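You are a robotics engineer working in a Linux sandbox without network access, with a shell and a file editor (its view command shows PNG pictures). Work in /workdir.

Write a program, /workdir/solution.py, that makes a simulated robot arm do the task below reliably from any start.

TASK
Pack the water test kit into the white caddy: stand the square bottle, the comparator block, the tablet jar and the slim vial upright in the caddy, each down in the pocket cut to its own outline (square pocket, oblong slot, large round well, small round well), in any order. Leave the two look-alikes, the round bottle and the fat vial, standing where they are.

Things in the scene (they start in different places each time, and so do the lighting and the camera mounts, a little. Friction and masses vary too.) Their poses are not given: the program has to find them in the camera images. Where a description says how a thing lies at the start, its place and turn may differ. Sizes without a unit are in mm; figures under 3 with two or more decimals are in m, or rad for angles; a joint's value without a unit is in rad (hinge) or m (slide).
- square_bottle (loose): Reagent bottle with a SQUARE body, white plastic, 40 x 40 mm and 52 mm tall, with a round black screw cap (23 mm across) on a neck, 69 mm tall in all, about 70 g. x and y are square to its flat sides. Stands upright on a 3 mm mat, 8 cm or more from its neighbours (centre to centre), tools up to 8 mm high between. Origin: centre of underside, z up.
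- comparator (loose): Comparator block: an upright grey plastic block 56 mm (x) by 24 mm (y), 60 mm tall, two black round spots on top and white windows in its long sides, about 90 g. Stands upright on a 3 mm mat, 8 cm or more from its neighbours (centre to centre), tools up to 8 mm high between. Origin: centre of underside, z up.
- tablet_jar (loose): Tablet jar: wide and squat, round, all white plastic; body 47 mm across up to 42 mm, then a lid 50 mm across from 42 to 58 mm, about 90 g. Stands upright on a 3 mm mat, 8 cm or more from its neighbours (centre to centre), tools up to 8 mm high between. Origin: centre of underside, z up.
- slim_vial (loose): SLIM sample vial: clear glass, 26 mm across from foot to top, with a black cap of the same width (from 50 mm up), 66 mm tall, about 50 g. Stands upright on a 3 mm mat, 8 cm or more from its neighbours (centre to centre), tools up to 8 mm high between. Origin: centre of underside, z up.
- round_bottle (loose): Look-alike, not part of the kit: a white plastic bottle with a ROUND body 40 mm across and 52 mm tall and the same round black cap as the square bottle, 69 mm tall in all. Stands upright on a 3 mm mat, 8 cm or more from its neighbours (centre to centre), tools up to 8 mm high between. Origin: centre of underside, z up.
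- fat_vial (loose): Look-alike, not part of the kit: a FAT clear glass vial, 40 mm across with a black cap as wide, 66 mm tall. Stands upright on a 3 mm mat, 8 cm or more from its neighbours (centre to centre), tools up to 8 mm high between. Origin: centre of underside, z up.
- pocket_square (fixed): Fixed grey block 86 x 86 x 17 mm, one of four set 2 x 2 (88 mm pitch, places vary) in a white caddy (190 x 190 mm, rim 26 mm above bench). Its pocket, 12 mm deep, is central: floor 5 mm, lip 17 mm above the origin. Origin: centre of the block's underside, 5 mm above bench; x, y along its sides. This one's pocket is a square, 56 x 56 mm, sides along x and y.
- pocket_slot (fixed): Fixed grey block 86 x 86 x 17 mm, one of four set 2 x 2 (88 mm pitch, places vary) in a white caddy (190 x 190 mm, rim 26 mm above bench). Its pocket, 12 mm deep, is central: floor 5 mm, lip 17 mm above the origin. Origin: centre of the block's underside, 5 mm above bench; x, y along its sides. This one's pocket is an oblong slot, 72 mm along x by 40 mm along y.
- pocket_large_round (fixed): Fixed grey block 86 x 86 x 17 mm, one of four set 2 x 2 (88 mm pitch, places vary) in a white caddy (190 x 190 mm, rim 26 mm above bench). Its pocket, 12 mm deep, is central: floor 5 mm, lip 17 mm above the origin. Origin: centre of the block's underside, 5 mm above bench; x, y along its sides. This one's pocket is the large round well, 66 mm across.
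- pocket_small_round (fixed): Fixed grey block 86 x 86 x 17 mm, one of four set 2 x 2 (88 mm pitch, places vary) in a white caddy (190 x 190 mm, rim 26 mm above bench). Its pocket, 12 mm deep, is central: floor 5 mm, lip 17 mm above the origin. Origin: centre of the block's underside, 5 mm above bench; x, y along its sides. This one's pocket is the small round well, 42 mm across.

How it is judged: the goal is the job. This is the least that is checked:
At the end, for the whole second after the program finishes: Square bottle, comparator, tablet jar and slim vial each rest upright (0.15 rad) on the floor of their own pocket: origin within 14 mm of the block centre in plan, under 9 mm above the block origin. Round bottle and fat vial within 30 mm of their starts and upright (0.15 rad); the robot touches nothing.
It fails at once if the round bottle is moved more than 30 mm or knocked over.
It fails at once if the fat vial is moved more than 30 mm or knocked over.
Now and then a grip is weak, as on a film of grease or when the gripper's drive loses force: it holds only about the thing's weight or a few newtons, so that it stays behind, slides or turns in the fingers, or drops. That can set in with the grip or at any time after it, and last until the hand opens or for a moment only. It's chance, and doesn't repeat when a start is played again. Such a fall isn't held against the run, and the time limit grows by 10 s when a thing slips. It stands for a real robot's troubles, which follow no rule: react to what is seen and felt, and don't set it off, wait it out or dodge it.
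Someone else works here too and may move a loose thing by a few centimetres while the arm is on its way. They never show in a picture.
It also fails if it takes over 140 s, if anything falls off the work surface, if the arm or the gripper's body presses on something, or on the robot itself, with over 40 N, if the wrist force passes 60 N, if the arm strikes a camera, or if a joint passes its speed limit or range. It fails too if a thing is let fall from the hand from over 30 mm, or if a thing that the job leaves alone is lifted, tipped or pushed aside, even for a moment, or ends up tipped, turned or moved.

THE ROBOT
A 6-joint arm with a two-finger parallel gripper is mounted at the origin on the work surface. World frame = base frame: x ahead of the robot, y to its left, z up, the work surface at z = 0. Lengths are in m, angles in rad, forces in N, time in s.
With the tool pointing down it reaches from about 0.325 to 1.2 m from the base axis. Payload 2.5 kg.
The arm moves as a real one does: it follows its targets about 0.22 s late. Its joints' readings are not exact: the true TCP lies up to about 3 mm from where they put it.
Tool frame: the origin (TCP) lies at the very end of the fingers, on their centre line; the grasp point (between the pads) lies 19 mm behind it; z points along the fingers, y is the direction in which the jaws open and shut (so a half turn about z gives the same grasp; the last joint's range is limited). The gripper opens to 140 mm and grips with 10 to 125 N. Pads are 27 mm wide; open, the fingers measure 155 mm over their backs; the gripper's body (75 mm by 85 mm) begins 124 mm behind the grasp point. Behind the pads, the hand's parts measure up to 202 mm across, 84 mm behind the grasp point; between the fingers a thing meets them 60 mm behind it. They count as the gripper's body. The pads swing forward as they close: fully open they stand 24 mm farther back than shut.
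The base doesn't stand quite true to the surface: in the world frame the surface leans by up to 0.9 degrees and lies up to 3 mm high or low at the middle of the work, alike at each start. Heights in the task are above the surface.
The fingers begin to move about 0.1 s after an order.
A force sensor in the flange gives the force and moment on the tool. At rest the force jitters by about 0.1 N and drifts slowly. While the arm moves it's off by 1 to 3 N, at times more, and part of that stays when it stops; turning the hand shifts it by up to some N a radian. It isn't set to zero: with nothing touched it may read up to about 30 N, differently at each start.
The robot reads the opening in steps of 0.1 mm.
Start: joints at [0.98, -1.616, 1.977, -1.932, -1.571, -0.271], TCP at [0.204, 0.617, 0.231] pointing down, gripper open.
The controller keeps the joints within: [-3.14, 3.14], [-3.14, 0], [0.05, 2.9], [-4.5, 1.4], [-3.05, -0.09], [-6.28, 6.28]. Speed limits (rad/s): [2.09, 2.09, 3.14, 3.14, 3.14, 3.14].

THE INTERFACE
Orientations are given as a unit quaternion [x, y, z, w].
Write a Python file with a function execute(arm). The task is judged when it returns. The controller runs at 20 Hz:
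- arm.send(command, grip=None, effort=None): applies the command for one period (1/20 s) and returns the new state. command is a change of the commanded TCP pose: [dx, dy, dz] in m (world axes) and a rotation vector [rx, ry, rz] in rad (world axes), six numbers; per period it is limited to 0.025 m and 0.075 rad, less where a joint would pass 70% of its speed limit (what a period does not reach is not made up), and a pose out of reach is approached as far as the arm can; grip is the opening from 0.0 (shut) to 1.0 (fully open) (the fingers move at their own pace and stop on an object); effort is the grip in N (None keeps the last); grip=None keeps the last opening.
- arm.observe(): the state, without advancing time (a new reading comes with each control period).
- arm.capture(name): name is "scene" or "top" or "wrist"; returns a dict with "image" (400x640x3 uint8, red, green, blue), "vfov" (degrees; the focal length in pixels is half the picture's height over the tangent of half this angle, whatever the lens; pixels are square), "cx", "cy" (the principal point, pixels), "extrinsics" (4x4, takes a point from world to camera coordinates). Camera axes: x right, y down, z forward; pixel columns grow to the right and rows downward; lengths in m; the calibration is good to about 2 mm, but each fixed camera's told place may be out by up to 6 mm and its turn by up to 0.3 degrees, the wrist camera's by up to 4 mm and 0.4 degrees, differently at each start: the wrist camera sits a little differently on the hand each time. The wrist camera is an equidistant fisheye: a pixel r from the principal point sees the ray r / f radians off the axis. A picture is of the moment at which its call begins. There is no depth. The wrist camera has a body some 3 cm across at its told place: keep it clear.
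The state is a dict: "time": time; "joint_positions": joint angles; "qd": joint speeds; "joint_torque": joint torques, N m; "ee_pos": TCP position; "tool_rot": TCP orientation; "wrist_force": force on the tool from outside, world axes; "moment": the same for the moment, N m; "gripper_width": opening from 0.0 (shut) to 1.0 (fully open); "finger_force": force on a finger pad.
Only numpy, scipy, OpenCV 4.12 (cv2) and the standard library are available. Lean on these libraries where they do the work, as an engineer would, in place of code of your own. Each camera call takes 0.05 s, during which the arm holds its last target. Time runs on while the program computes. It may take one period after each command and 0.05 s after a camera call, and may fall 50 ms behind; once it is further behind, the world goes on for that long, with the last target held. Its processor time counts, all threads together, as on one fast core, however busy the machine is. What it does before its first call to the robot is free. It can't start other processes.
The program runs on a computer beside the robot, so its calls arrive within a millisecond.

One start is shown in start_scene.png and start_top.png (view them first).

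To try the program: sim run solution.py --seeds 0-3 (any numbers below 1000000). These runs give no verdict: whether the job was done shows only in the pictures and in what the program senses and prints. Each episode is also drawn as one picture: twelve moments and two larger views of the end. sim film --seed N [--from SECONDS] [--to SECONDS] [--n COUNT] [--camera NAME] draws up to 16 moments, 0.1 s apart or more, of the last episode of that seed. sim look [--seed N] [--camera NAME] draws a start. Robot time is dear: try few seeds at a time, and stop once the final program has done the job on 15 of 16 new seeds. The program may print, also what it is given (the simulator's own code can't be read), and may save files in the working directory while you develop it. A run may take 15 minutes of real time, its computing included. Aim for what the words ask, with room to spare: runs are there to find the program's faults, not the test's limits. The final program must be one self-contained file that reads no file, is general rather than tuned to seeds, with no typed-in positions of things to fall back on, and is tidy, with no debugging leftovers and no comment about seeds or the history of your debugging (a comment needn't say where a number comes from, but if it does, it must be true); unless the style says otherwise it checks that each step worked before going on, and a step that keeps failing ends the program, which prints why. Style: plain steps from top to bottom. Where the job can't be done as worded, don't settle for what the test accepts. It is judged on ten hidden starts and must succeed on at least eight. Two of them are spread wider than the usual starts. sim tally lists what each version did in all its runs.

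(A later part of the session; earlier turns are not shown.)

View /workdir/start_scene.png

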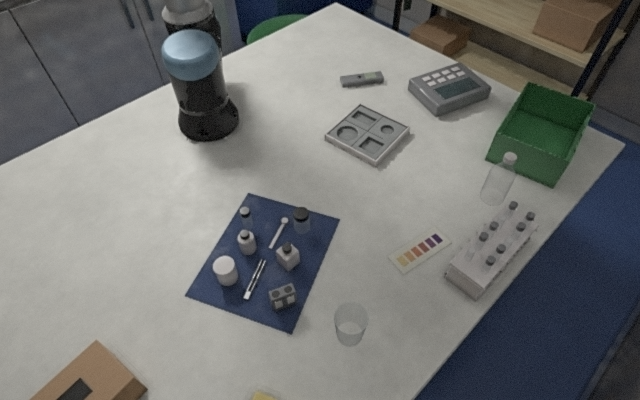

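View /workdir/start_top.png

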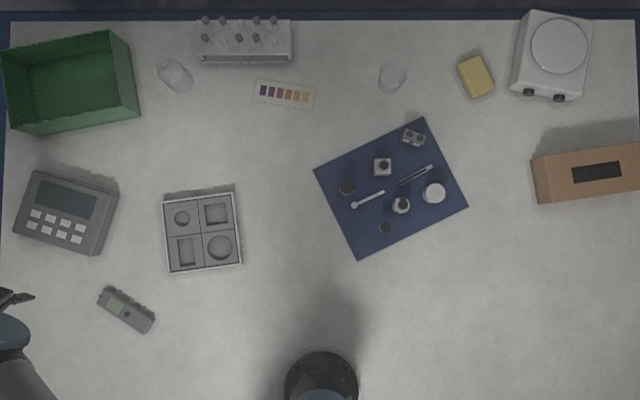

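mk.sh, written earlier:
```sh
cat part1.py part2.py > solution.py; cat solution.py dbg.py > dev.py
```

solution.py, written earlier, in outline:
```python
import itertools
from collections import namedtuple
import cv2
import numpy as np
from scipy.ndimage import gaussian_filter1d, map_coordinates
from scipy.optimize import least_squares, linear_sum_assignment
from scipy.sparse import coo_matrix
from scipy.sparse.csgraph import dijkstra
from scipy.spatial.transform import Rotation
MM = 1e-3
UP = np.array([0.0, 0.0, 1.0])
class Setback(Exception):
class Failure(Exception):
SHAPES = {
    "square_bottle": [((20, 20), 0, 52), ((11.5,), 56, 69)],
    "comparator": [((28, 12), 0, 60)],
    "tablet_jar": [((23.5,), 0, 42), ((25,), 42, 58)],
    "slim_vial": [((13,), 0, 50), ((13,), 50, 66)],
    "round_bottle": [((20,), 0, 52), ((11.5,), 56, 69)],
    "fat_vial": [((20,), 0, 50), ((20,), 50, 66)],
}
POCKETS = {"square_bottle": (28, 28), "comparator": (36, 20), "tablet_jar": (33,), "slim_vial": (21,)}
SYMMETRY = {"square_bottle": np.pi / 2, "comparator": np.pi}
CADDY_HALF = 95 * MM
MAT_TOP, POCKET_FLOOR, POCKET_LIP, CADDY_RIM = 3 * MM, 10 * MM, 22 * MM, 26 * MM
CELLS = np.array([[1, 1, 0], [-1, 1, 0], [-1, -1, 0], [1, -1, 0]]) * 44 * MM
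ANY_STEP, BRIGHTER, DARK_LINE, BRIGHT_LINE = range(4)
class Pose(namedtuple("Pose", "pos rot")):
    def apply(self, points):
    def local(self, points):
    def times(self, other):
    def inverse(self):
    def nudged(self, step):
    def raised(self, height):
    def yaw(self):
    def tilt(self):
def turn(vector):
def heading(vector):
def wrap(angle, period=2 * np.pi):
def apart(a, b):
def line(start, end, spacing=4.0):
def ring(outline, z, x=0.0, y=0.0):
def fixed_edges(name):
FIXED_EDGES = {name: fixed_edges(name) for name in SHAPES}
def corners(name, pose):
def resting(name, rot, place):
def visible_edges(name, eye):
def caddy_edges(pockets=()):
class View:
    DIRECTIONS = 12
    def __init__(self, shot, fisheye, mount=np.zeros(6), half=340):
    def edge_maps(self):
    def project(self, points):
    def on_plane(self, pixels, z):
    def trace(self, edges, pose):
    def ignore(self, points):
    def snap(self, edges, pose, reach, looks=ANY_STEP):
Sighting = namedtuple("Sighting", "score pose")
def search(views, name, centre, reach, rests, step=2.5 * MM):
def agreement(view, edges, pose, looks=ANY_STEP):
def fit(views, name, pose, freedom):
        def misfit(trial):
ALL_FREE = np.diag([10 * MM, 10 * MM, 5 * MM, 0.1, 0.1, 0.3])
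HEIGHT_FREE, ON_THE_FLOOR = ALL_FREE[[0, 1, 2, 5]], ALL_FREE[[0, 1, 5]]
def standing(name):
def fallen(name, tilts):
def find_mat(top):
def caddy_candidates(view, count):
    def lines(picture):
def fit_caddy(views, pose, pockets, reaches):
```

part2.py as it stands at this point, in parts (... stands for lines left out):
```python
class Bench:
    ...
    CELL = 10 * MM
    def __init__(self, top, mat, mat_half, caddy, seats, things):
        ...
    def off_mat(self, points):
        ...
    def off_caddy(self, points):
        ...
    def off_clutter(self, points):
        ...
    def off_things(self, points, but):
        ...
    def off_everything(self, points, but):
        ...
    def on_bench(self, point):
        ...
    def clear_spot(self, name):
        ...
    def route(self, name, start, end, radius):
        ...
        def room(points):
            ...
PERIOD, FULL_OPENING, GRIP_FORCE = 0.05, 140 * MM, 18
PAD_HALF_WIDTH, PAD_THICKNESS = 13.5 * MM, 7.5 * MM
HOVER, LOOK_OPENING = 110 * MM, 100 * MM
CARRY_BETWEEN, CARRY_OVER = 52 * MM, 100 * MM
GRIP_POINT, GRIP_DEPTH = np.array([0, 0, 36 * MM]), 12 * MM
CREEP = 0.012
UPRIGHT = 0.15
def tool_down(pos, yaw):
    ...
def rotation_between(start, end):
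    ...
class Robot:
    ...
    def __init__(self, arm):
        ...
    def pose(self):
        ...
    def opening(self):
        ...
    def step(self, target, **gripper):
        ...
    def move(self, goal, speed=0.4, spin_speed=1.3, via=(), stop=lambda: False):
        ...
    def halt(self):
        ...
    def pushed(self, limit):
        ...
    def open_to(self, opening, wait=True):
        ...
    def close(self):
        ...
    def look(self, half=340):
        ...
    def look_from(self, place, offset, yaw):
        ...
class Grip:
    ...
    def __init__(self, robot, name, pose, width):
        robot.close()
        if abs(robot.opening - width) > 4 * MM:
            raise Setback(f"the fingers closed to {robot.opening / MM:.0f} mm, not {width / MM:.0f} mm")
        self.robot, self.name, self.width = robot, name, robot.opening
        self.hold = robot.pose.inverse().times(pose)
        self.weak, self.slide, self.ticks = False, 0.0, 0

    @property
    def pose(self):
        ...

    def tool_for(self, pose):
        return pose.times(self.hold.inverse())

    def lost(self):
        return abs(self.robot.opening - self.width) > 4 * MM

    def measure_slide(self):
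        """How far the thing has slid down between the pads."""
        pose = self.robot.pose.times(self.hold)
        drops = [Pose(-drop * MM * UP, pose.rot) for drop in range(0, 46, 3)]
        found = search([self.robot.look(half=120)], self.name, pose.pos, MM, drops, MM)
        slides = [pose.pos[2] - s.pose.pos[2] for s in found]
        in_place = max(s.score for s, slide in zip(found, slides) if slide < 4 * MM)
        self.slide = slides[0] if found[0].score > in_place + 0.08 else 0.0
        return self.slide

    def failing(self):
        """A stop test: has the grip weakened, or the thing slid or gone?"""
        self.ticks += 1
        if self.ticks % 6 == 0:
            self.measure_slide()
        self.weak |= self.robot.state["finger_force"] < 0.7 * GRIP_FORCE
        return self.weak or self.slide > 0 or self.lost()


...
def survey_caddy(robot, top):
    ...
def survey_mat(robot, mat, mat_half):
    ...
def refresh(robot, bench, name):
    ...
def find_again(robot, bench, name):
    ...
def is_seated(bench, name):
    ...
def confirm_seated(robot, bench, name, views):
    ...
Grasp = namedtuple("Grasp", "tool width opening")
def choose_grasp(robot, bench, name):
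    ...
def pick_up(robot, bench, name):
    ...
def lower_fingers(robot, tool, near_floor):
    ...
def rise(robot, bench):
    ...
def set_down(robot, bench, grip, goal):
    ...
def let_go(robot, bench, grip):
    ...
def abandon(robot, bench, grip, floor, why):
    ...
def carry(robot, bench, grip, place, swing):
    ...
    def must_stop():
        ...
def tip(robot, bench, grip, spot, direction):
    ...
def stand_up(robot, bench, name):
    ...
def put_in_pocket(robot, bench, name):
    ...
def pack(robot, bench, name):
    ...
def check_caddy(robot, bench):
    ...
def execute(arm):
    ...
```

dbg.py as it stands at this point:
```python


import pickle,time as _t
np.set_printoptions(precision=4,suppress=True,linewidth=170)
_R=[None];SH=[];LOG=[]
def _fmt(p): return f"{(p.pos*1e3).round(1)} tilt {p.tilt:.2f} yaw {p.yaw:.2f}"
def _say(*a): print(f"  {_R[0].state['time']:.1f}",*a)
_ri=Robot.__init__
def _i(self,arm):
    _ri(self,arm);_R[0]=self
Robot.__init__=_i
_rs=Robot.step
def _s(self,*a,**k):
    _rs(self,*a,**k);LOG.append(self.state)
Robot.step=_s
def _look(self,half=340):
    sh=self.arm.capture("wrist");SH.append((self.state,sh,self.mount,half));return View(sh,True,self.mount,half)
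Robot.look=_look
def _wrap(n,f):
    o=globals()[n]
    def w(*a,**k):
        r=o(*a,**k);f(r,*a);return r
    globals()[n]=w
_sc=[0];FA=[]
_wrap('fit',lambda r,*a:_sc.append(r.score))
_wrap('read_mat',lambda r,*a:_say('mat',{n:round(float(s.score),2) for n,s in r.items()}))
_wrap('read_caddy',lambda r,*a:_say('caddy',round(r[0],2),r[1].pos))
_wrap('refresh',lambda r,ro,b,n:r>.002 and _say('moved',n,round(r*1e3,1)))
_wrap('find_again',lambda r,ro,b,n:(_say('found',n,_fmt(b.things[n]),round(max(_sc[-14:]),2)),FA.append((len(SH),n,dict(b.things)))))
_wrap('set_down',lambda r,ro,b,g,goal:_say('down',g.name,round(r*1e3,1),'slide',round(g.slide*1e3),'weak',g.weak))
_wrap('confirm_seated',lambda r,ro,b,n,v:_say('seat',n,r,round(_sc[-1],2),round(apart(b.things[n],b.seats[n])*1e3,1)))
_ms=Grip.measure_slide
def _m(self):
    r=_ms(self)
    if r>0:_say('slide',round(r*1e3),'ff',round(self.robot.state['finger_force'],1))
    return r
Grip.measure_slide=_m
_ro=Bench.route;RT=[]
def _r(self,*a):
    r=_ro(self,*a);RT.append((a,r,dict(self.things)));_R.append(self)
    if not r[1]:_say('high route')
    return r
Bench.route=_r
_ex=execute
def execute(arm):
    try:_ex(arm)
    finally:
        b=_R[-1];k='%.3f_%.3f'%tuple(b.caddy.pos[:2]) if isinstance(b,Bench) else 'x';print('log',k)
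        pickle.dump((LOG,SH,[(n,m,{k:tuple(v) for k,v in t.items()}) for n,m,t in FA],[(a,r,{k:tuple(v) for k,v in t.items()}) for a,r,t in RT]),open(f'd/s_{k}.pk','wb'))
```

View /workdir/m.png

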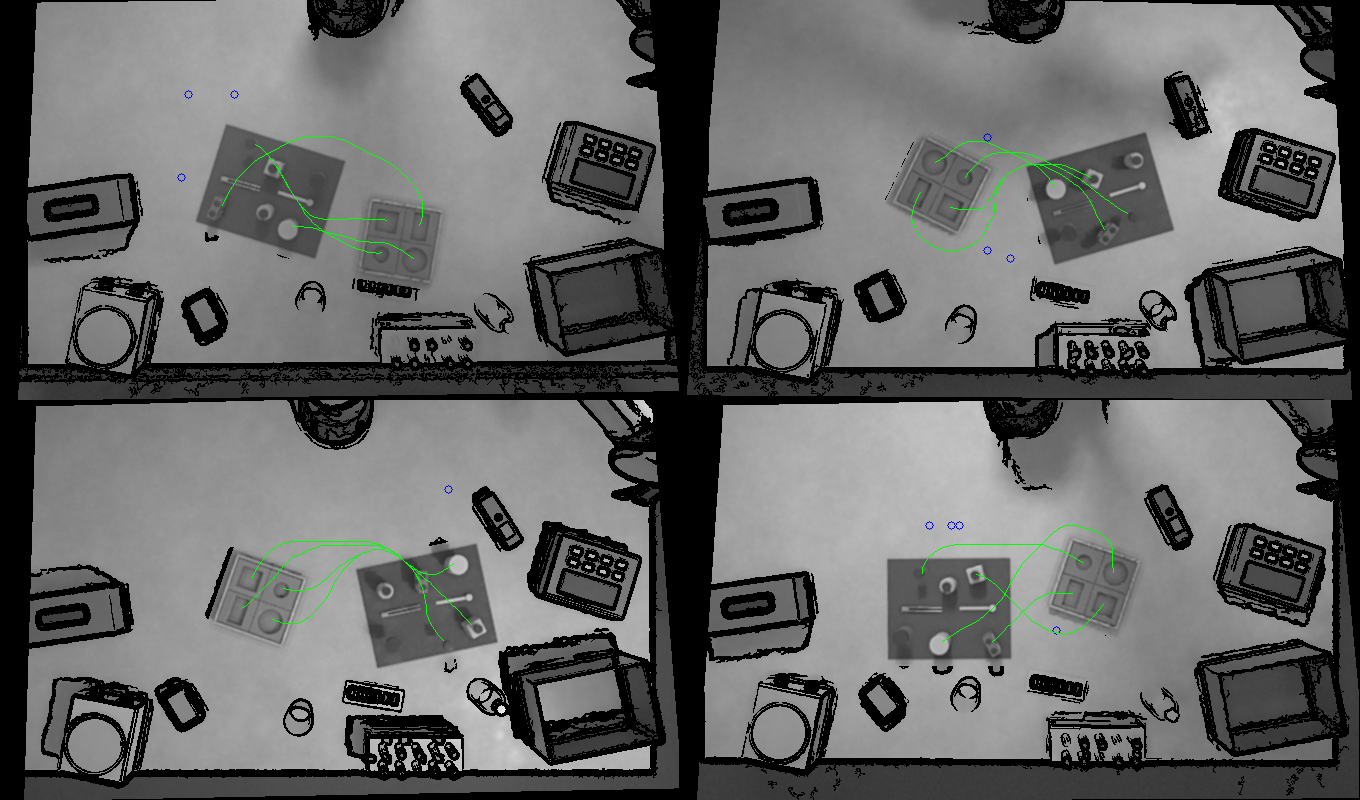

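```bash
cd /workdir; python3 - <<'E'
s=open('part2.py').read()
a=s.index('    def measure_slide');b=s.index('    def failing')
s=s[:a]+'''    def match_drops(self, drops):
        """How well a new picture shows the thing at each of these distances below its place in the hand."""
        view, pose = self.robot.look(half=120), self.robot.pose.times(self.hold)
        return np.array([search([view], self.name, pose.pos, MM, [Pose(-drop * UP, pose.rot)], MM)[0].score for drop in drops])

    def measure_slide(self):
        """How far the thing has clearly slid down between the pads."""
        drops = np.arange(-3, 46, 3) * MM
        scores = self.match_drops(self.seen_at + drops)
        self.slide = drops[scores.argmax()] if scores.max() > scores[:3].max() + 0.08 else 0.0
        return self.slide

'''+s[b:]
s=s.replace('''self.ticks = False, 0.0, 0
''','''self.ticks = False, 0.0, 0
        drops = np.arange(-4, 7, 2) * MM
        self.seen_at = drops[self.match_drops(drops).argmax()]
''')
open('part2.py','w').write(s)
E
sh mk.sh; sim run dev.py --seeds 7-10
```

```text
seed 7: stopped at 22.54 s: the program stopped with an error, or used up its computing time (22.54 s, 1.89 s of it while the program computed)
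  peaks (forces smoothed over 0.04 s; joint_speed as a share of its limit): {'wrist_N': 29.04, 'joint_speed': 0.48}
  printed:
    Traceback (most recent call last):
      File "/workdir/dev.py", line 940, in pack
        put_in_pocket(robot, bench, name)
        ~~~~~~~~~~~~~^^^^^^^^^^^^^^^^^^^^
      File "/workdir/dev.py", line 914, in put_in_pocket
        carry(robot, bench, grip, seat.pos, swing)
        ~~~~~^^^^^^^^^^^^^^^^^^^^^^^^^^^^^^^^^^^^^
      File "/workdir/dev.py", line 855, in carry
        abandon(robot, bench, grip, floor, "the grip gave way on lifting")
        ~~~~~~~^^^^^^^^^^^^^^^^^^^^^^^^^^^^^^^^^^^^^^^^^^^^^^^^^^^^^^^^^^^
      File "/workdir/dev.py", line 842, in abandon
        raise Setback(why)
    program.Setback: the grip gave way on lifting
    
    During handling of the above exception, another exception occurred:
    
    Traceback (most recent call last):
      File "/workdir/dev.py", line 1021, in execute
        try:_ex(arm)
            ~~~^^^^^
      File "/workdir/dev.py", line 969, in execute
        pack(robot, bench, name)
        ~~~~^^^^^^^^^^^^^^^^^^^^
      File "/workdir/dev.py", line 946, in pack
        find_again(robot, bench, name)
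        ~~~~~~~~~~^^^^^^^^^^^^^^^^^^^^
      File "/workdir/dev.py", line 997, in w
        r=o(*a,**k);f(r,*a);return r
      File "/workdir/dev.py", line 711, in find_again
        levels = [MAT_TOP / 2] * (bench.off_caddy(centre) > -0.04) + [POCKET_FLOOR, POCKET_LIP] * (bench.off_caddy(centre) < 0.05)
                 ~~~~~~~~~~~~~~^~~~~~~~~~~~~~~~~~~~~~~~~~~~~~~~~~~
    TypeError: can't multiply sequence by non-int of type 'numpy.bool'
      7.0 caddy 0.89 [ 0.5398 -0.2216 -0.0049]
      10.2 mat {'square_bottle': 0.65, 'comparator': 0.69, 'tablet_jar': 0.85, 'slim_vial': 0.61, 'round_bottle': 0.7, 'fat_vial': 0.63}
      18.1 down square_bottle 3.4 slide 0 weak True
    square_bottle: the grip gave way on lifting
    log 0.540_-0.222
seed 8: stopped at 63.00 s: the program stopped with an error, or used up its computing time (63.0 s, 2.05 s of it while the program computed)
  peaks (forces smoothed over 0.04 s; joint_speed as a share of its limit): {'wrist_N': 27.23, 'joint_speed': 0.59}
  printed:
    Traceback (most recent call last):
      File "/workdir/dev.py", line 1024, in execute
        pickle.dump((LOG,SH,[(n,m,{k:tuple(v) for k,v in t.items()}) for n,m,t in FA],[(a,r,{k:tuple(v) for k,v in t.items()}) for a,r,t in RT]),open(f'd/s_{k}.pk','wb'))
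        ~~~~~~~~~~~^^^^^^^^^^^^^^^^^^^^^^^^^^^^^^^^^^^^^^^^^^^^^^^^^^^^^^^^^^^^^^^^^^^^^^^^^^^^^^^^^^^^^^^^^^^^^^^^^^^^^^^^^^^^^^^^^^^^^^^^^^^^^^^^^^^^^^^^^^^^^^^^^^^^^^^
    OSError: [Errno 27] File too large
      6.0 caddy 0.89 [ 0.4477  0.1861 -0.006 ]
      9.2 mat {'square_bottle': 0.67, 'comparator': 0.65, 'tablet_jar': 0.76, 'slim_vial': 0.48, 'round_bottle': 0.68, 'fat_vial': 0.66}
      19.7 down square_bottle 2.7 slide 0 weak False
      21.1 seat square_bottle True 0.66 1.5
    square_bottle: in its pocket
      31.6 down tablet_jar 2.3 slide 0 weak False
      33.0 seat tablet_jar True 0.68 1.1
    tablet_jar: in its pocket
      45.5 down slim_vial 2.4 slide 0 weak False
      47.0 seat slim_vial True 0.56 1.7
    slim_vial: in its pocket
      60.5 down comparator 0.9 slide 0 weak False
      62.0 seat comparator True 0.64 0.9
    comparator: in its pocket
      63.0 seat square_bottle True 0.72 1.0
      63.0 seat comparator True 0.65 0.4
      63.0 seat tablet_jar True 0.9 1.4
      63.0 seat slim_vial True 0.51 3.1
    the kit is packed
    log 0.448_0.186
seed 9: stopped at 36.88 s: the program stopped with an error, or used up its computing time (36.88 s, 2.03 s of it while the program computed)
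  peaks (forces smoothed over 0.04 s; joint_speed as a share of its limit): {'wrist_N': 22.41, 'joint_speed': 0.53}
  printed:
    Traceback (most recent call last):
      File "/workdir/dev.py", line 940, in pack
        put_in_pocket(robot, bench, name)
        ~~~~~~~~~~~~~^^^^^^^^^^^^^^^^^^^^
      File "/workdir/dev.py", line 926, in put_in_pocket
        raise Setback("it may not be sitting right in its pocket")
    program.Setback: it may not be sitting right in its pocket
    
    During handling of the above exception, another exception occurred:
    
    Traceback (most recent call last):
      File "/workdir/dev.py", line 1021, in execute
        try:_ex(arm)
            ~~~^^^^^
      File "/workdir/dev.py", line 969, in execute
        pack(robot, bench, name)
        ~~~~^^^^^^^^^^^^^^^^^^^^
      File "/workdir/dev.py", line 946, in pack
        find_again(robot, bench, name)
        ~~~~~~~~~~^^^^^^^^^^^^^^^^^^^^
      File "/workdir/dev.py", line 997, in w
        r=o(*a,**k);f(r,*a);return r
      File "/workdir/dev.py", line 711, in find_again
        levels = [MAT_TOP / 2] * (bench.off_caddy(centre) > -0.04) + [POCKET_FLOOR, POCKET_LIP] * (bench.off_caddy(centre) < 0.05)
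                 ~~~~~~~~~~~~~~^~~~~~~~~~~~~~~~~~~~~~~~~~~~~~~~~~~
    TypeError: can't multiply sequence by non-int of type 'numpy.bool'
      6.8 caddy 0.9 [ 0.5897 -0.1635 -0.0035]
      9.9 mat {'square_bottle': 0.54, 'comparator': 0.66, 'tablet_jar': 0.8, 'slim_vial': 0.57, 'round_bottle': 0.76, 'fat_vial': 0.56}
      20.8 down comparator 3.6 slide 0 weak False
      22.3 seat comparator True 0.59 1.4
    comparator: in its pocket
      33.3 down tablet_jar 2.2 slide 0 weak False
    tablet_jar: it may not be sitting right in its pocket
    log 0.590_-0.164
seed 10: stopped at 64.95 s: the program stopped with an error, or used up its computing time (64.95 s, 2.1 s of it while the program computed)
  peaks (forces smoothed over 0.04 s; joint_speed as a share of its limit): {'wrist_N': 20.69, 'joint_speed': 0.53}
  printed:
    Traceback (most recent call last):
      File "/workdir/dev.py", line 1024, in execute
        pickle.dump((LOG,SH,[(n,m,{k:tuple(v) for k,v in t.items()}) for n,m,t in FA],[(a,r,{k:tuple(v) for k,v in t.items()}) for a,r,t in RT]),open(f'd/s_{k}.pk','wb'))
        ~~~~~~~~~~~^^^^^^^^^^^^^^^^^^^^^^^^^^^^^^^^^^^^^^^^^^^^^^^^^^^^^^^^^^^^^^^^^^^^^^^^^^^^^^^^^^^^^^^^^^^^^^^^^^^^^^^^^^^^^^^^^^^^^^^^^^^^^^^^^^^^^^^^^^^^^^^^^^^^^^^
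    OSError: [Errno 27] File too large
      6.1 caddy 0.94 [ 0.4662  0.1193 -0.0086]
      9.2 mat {'square_bottle': 0.67, 'comparator': 0.71, 'tablet_jar': 0.71, 'slim_vial': 0.67, 'round_bottle': 0.7, 'fat_vial': 0.68}
      21.9 down comparator -0.7 slide 0 weak False
      23.5 seat comparator True 0.63 0.3
    comparator: in its pocket
      35.0 down slim_vial 2.8 slide 0 weak False
      36.5 seat slim_vial True 0.53 1.4
    slim_vial: in its pocket
      48.0 down square_bottle 1.5 slide 0 weak False
      49.5 seat square_bottle True 0.64 1.0
    square_bottle: in its pocket
      62.5 down tablet_jar 3.3 slide 0 weak False
      64.0 seat tablet_jar True 0.66 0.8
    tablet_jar: in its pocket
      64.9 seat square_bottle True 0.6 0.8
      64.9 seat comparator True 0.62 1.2
      64.9 seat tablet_jar True 0.71 0.6
      64.9 seat slim_vial True 0.68 0.9
    the kit is packed
    log 0.466_0.119
seed 7 drawn, picture: /workdir/pics/film_12_7.png
seed 8 drawn, picture: /workdir/pics/film_12_8.png
seed 9 drawn, picture: /workdir/pics/film_12_9.png
seed 10 drawn, picture: /workdir/pics/film_12_10.png
4 run
```

```bash
cd /workdir; rm d/s_*; python3 - <<'E'
s=open('part2.py').read()
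s=s.replace('''            levels = [MAT_TOP / 2] * (bench.off_caddy(centre) > -0.04) + [POCKET_FLOOR, POCKET_LIP] * (bench.off_caddy(centre) < 0.05)
''','''            levels = [MAT_TOP / 2] if bench.off_caddy(centre) > -0.04 else []
            levels += [POCKET_FLOOR, POCKET_LIP] if bench.off_caddy(centre) < 0.05 else []
''')
open('part2.py','w').write(s)
s=open('dbg.py').read()
s=s.replace('SH.append((self.state,sh,self.mount,half))','half>200 and SH.append((self.state,dict(sh,image=cv2.imencode(".jpg",sh["image"],[1,97])[1]),self.mount,half))')
open('dbg.py','w').write(s)
E
cat > har.py <<'E'

def _ex(arm):
    robot = Robot(arm)
    top = View(arm.capture("top"), fisheye=False)
    mat, mat_half = find_mat(top)
    caddy, seats = survey_caddy(robot, top)
    mat, things = survey_mat(robot, mat, mat_half)
    bench = Bench(top, mat, mat_half, caddy, seats, things)
    rng=np.random.default_rng(int(caddy.pos[0]*1e3))
    for name in rng.permutation(NAMES):
        name=str(name)
        if robot.state['time']>92: break
        try:
            grip=pick_up(robot,bench,name)
            if MODE=='lie':
                spot,side=bench.clear_spot(name)
                carry(robot,bench,grip,spot,0.)
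                d=robot.target.rot[:,0]*np.sign(robot.target.rot[:,0]@spot)
                if name=='comparator' and rng.random()<.6: d=robot.target.rot[:,1]*np.sign(robot.target.rot[:,1]@spot)
                a=.6 if abs(d@robot.target.rot[:,1])>.5 else .85
                tip(robot,bench,grip,spot,np.cos(a)*UP+np.sin(a)*d)
                robot.open_to(.13);rise(robot,bench)
            else:
                a=rng.uniform(0,6.28);p=seats[name].pos+rng.uniform(.016,.028)*np.array([np.cos(a),np.sin(a),0])
                carry(robot,bench,grip,p,0.)
                robot.move(grip.tool_for(Pose(p+.022*UP,grip.pose.rot)),.1);bench.things[name]=Pose(p,grip.pose.rot)
                robot.open_to(grip.width+.04);rise(robot,bench)
        except Setback as e:
            print('harness',e);robot.open_to(robot.opening+.012);rise(robot,bench)
        _say('upset',name)
        try:
            find_again(robot,bench,name);pack(robot,bench,name)
        except Failure as e: print('FAIL',e);robot.open_to(.1);rise(robot,bench)
E
cat >> mk.sh <<'E'
(cat dev.py har.py; echo "MODE='lie';NAMES=list(POCKETS)") > lie.py
(cat dev.py har.py; echo "MODE='cad';NAMES=list(POCKETS)") > cad.py
E
cat > show.py <<'E'
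from solution import *
import pickle,sys
O=[]
for k in sys.argv[1:]:
    LOG,SH,FA,RT=pickle.load(open(f'd/s_{k}.pk','rb'))
    for i,n,th in FA:
        p=Pose(*th[n]);row=[]
        for st,sh,mount,half in SH[i-2:i]:
            v=View(dict(sh,image=cv2.imdecode(sh['image'],1)),True,mount);im=np.dstack([np.uint8(np.clip((np.exp(v.light)-20)*1.3,0,255))]*3)
            c=np.int32(v.project(p.apply(GRIP_POINT)));im=cv2.resize(cv2.getRectSubPix(im,(150,150),(float(c[1])-.5,float(c[0])-.5)),None,fx=2,fy=2,interpolation=cv2.INTER_CUBIC)
            for q in v.trace(visible_edges(n,p.local(v.camera.pos)),p)[0]-c+75: cv2.circle(im,(int(q[1]*2+1),int(q[0]*2+1)),1,(0,0,255),-1)
            cv2.putText(im,f"{k} {st['time']:.0f} {n[:6]}",(2,14),0,.45,(0,255,0));row.append(im)
        O.append(np.hstack(row))
O+=[O[0]*0]*(-len(O)%3)
cv2.imwrite('m.png',np.vstack([np.hstack(O[i:i+3]) for i in range(0,len(O),3)]))
E
sh mk.sh; sim run lie.py --seeds 11-13 | tee out.txt; python3 show.py $(grep -oP '^\s+log \K.*' out.txt)
```

View /workdir/m.png

```text
seed 11: stopped at 150.01 s: out of time (150.01 s, 10.94 s of it while the program computed)
  peaks (forces smoothed over 0.04 s; joint_speed as a share of its limit): {'wrist_N': 15.14, 'joint_speed': 0.58}
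  printed:
      6.1 caddy 0.94 [ 0.5674  0.1081 -0.0076]
      8.9 mat {'square_bottle': 0.68, 'comparator': 0.64, 'tablet_jar': 0.75, 'slim_vial': 0.62, 'round_bottle': 0.7, 'fat_vial': 0.65}
      20.5 down square_bottle 3.9 slide 0 weak False
      24.4 upset square_bottle
      29.1 found square_bottle [614.  137.8  14.8] tilt 1.70 yaw 2.20 0.58
      32.8 moved square_bottle 10.1
    square_bottle: it is not where it was last seen
      37.7 found square_bottle [605.2 128.1  14.9] tilt 1.25 yaw 1.41 0.42
      41.7 moved square_bottle 7.2
    square_bottle: it is not where it was last seen
      49.6 found square_bottle [556.8 188.2   9.2] tilt 1.51 yaw -2.91 0.47
    square_bottle: it is not where it was last seen
      53.7 found square_bottle [552.5 189.8  16. ] tilt 1.61 yaw 2.56 0.53
    square_bottle: it is not where it was last seen
      57.7 found square_bottle [549.1 191.   17.7] tilt 1.61 yaw 0.32 0.47
    square_bottle: it is not where it was last seen
      63.7 found square_bottle [550.4 190.5  16.5] tilt 1.62 yaw 1.60 0.45
      66.7 moved square_bottle 6.5
      71.5 moved square_bottle 2.6
    square_bottle: the fingers closed to 0 mm, not 40 mm
      75.1 found square_bottle [559.4 187.3  17.3] tilt 1.61 yaw 1.97 0.49
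      76.9 moved square_bottle 15.9
      78.9 moved square_bottle 2.1
    square_bottle: the fingers closed to 0 mm, not 40 mm
      84.6 found square_bottle [551.7 189.9  17.7] tilt 1.61 yaw 2.36 0.51
    FAIL the square_bottle is still not in its pocket after repeated tries
      97.3 down tablet_jar -0.7 slide 0 weak False
      101.1 upset tablet_jar
      103.2 found tablet_jar [ 240.7 -398.7   13.8] tilt 1.60 yaw 1.36 0.63
      114.6 down tablet_jar -5.0 slide 0 weak False
      125.2 down tablet_jar 1.1 slide 0 weak False
      130.8 found tablet_jar [ 242.1 -403.5  -10.4] tilt 0.07 yaw 0.13 0.49
      132.2 moved tablet_jar 2.6
      136.6 down tablet_jar -5.0 slide 0 weak True
    tablet_jar: the grip gave way on lifting
      139.9 found tablet_jar [ 241.9 -401.1  -11.1] tilt 0.01 yaw -0.13 0.44
    tablet_jar: it is not where it was last seen
      143.4 found tablet_jar [ 244.  -399.4  -11.2] tilt 0.05 yaw -0.14 0.44
    log 0.567_0.108
seed 12: stopped at 140.01 s: out of time (140.01 s, 5.76 s of it while the program computed)
  peaks (forces smoothed over 0.04 s; joint_speed as a share of its limit): {'wrist_N': 26.43, 'joint_speed': 0.45}
  printed:
      6.8 caddy 0.93 [ 0.5793 -0.1649 -0.002 ]
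      10.1 mat {'square_bottle': 0.63, 'comparator': 0.69, 'tablet_jar': 0.75, 'slim_vial': 0.65, 'round_bottle': 0.72, 'fat_vial': 0.65}
      22.8 down tablet_jar -1.3 slide 0 weak False
      26.6 upset tablet_jar
      28.8 found tablet_jar [420.7 -80.3  22.3] tilt 1.52 yaw 0.23 0.72
      40.2 down tablet_jar 1.2 slide 0 weak False
      48.6 slide 9 ff 19.6
      51.2 down tablet_jar 2.9 slide 9 weak False
      56.8 found tablet_jar [414.1 -68.7   0.2] tilt 0.25 yaw -0.78 0.54
      59.7 moved tablet_jar 3.0
      64.0 moved tablet_jar 2.6
      70.3 down tablet_jar 5.0 slide 0 weak False
      77.0 found tablet_jar [415.7 -92.8  -5.3] tilt 0.06 yaw 0.01 0.67
      89.5 down tablet_jar -0.1 slide 0 weak False
      91.6 seat tablet_jar True 0.67 1.9
    tablet_jar: in its pocket
      107.3 down square_bottle -0.1 slide 0 weak False
      111.2 upset square_bottle
      113.3 found square_bottle [416.1 -74.3  21.9] tilt 1.69 yaw 2.39 0.69
      124.6 down square_bottle 2.9 slide 0 weak False
      135.6 down square_bottle -2.2 slide 0 weak False
    log 0.579_-0.165
seed 13: ran (122.32 s, 3.77 s of it while the program computed)
  peaks (forces smoothed over 0.04 s; joint_speed as a share of its limit): {'wrist_N': 25.08, 'joint_speed': 0.52}
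  printed:
      6.6 caddy 0.92 [ 0.5002 -0.1255 -0.0035]
      9.8 mat {'square_bottle': 0.66, 'comparator': 0.67, 'tablet_jar': 0.71, 'slim_vial': 0.56, 'round_bottle': 0.72, 'fat_vial': 0.6}
      21.5 down slim_vial 2.2 slide 0 weak False
      25.5 upset slim_vial
      27.6 found slim_vial [668.6 -42.   17.9] tilt 1.71 yaw -1.90 0.72
      37.9 down slim_vial 7.1 slide 0 weak False
      48.7 down slim_vial 1.1 slide 0 weak False
      54.3 found slim_vial [680.1 -23.5  -2. ] tilt 0.01 yaw -0.21 0.59
      63.2 down slim_vial -0.2 slide 0 weak False
      64.8 seat slim_vial True 0.43 0.1
    slim_vial: in its pocket
      77.2 down comparator 1.6 slide 0 weak False
      81.0 upset comparator
      83.1 found comparator [680.5 -24.8  24.9] tilt 1.55 yaw -1.81 0.67
      93.7 down comparator 0.6 slide 0 weak False
      104.0 down comparator 4.1 slide 0 weak False
      109.5 found comparator [680.4 -17.5  -1.7] tilt 0.00 yaw 1.54 0.61
      119.4 down comparator -0.0 slide 0 weak False
      120.9 seat comparator True 0.61 0.8
    comparator: in its pocket
    log 0.500_-0.126
seed 11 drawn, picture: /workdir/pics/film_15_11.png
seed 12 drawn, picture: /workdir/pics/film_15_12.png
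seed 13 drawn, picture: /workdir/pics/film_15_13.png
3 run
```

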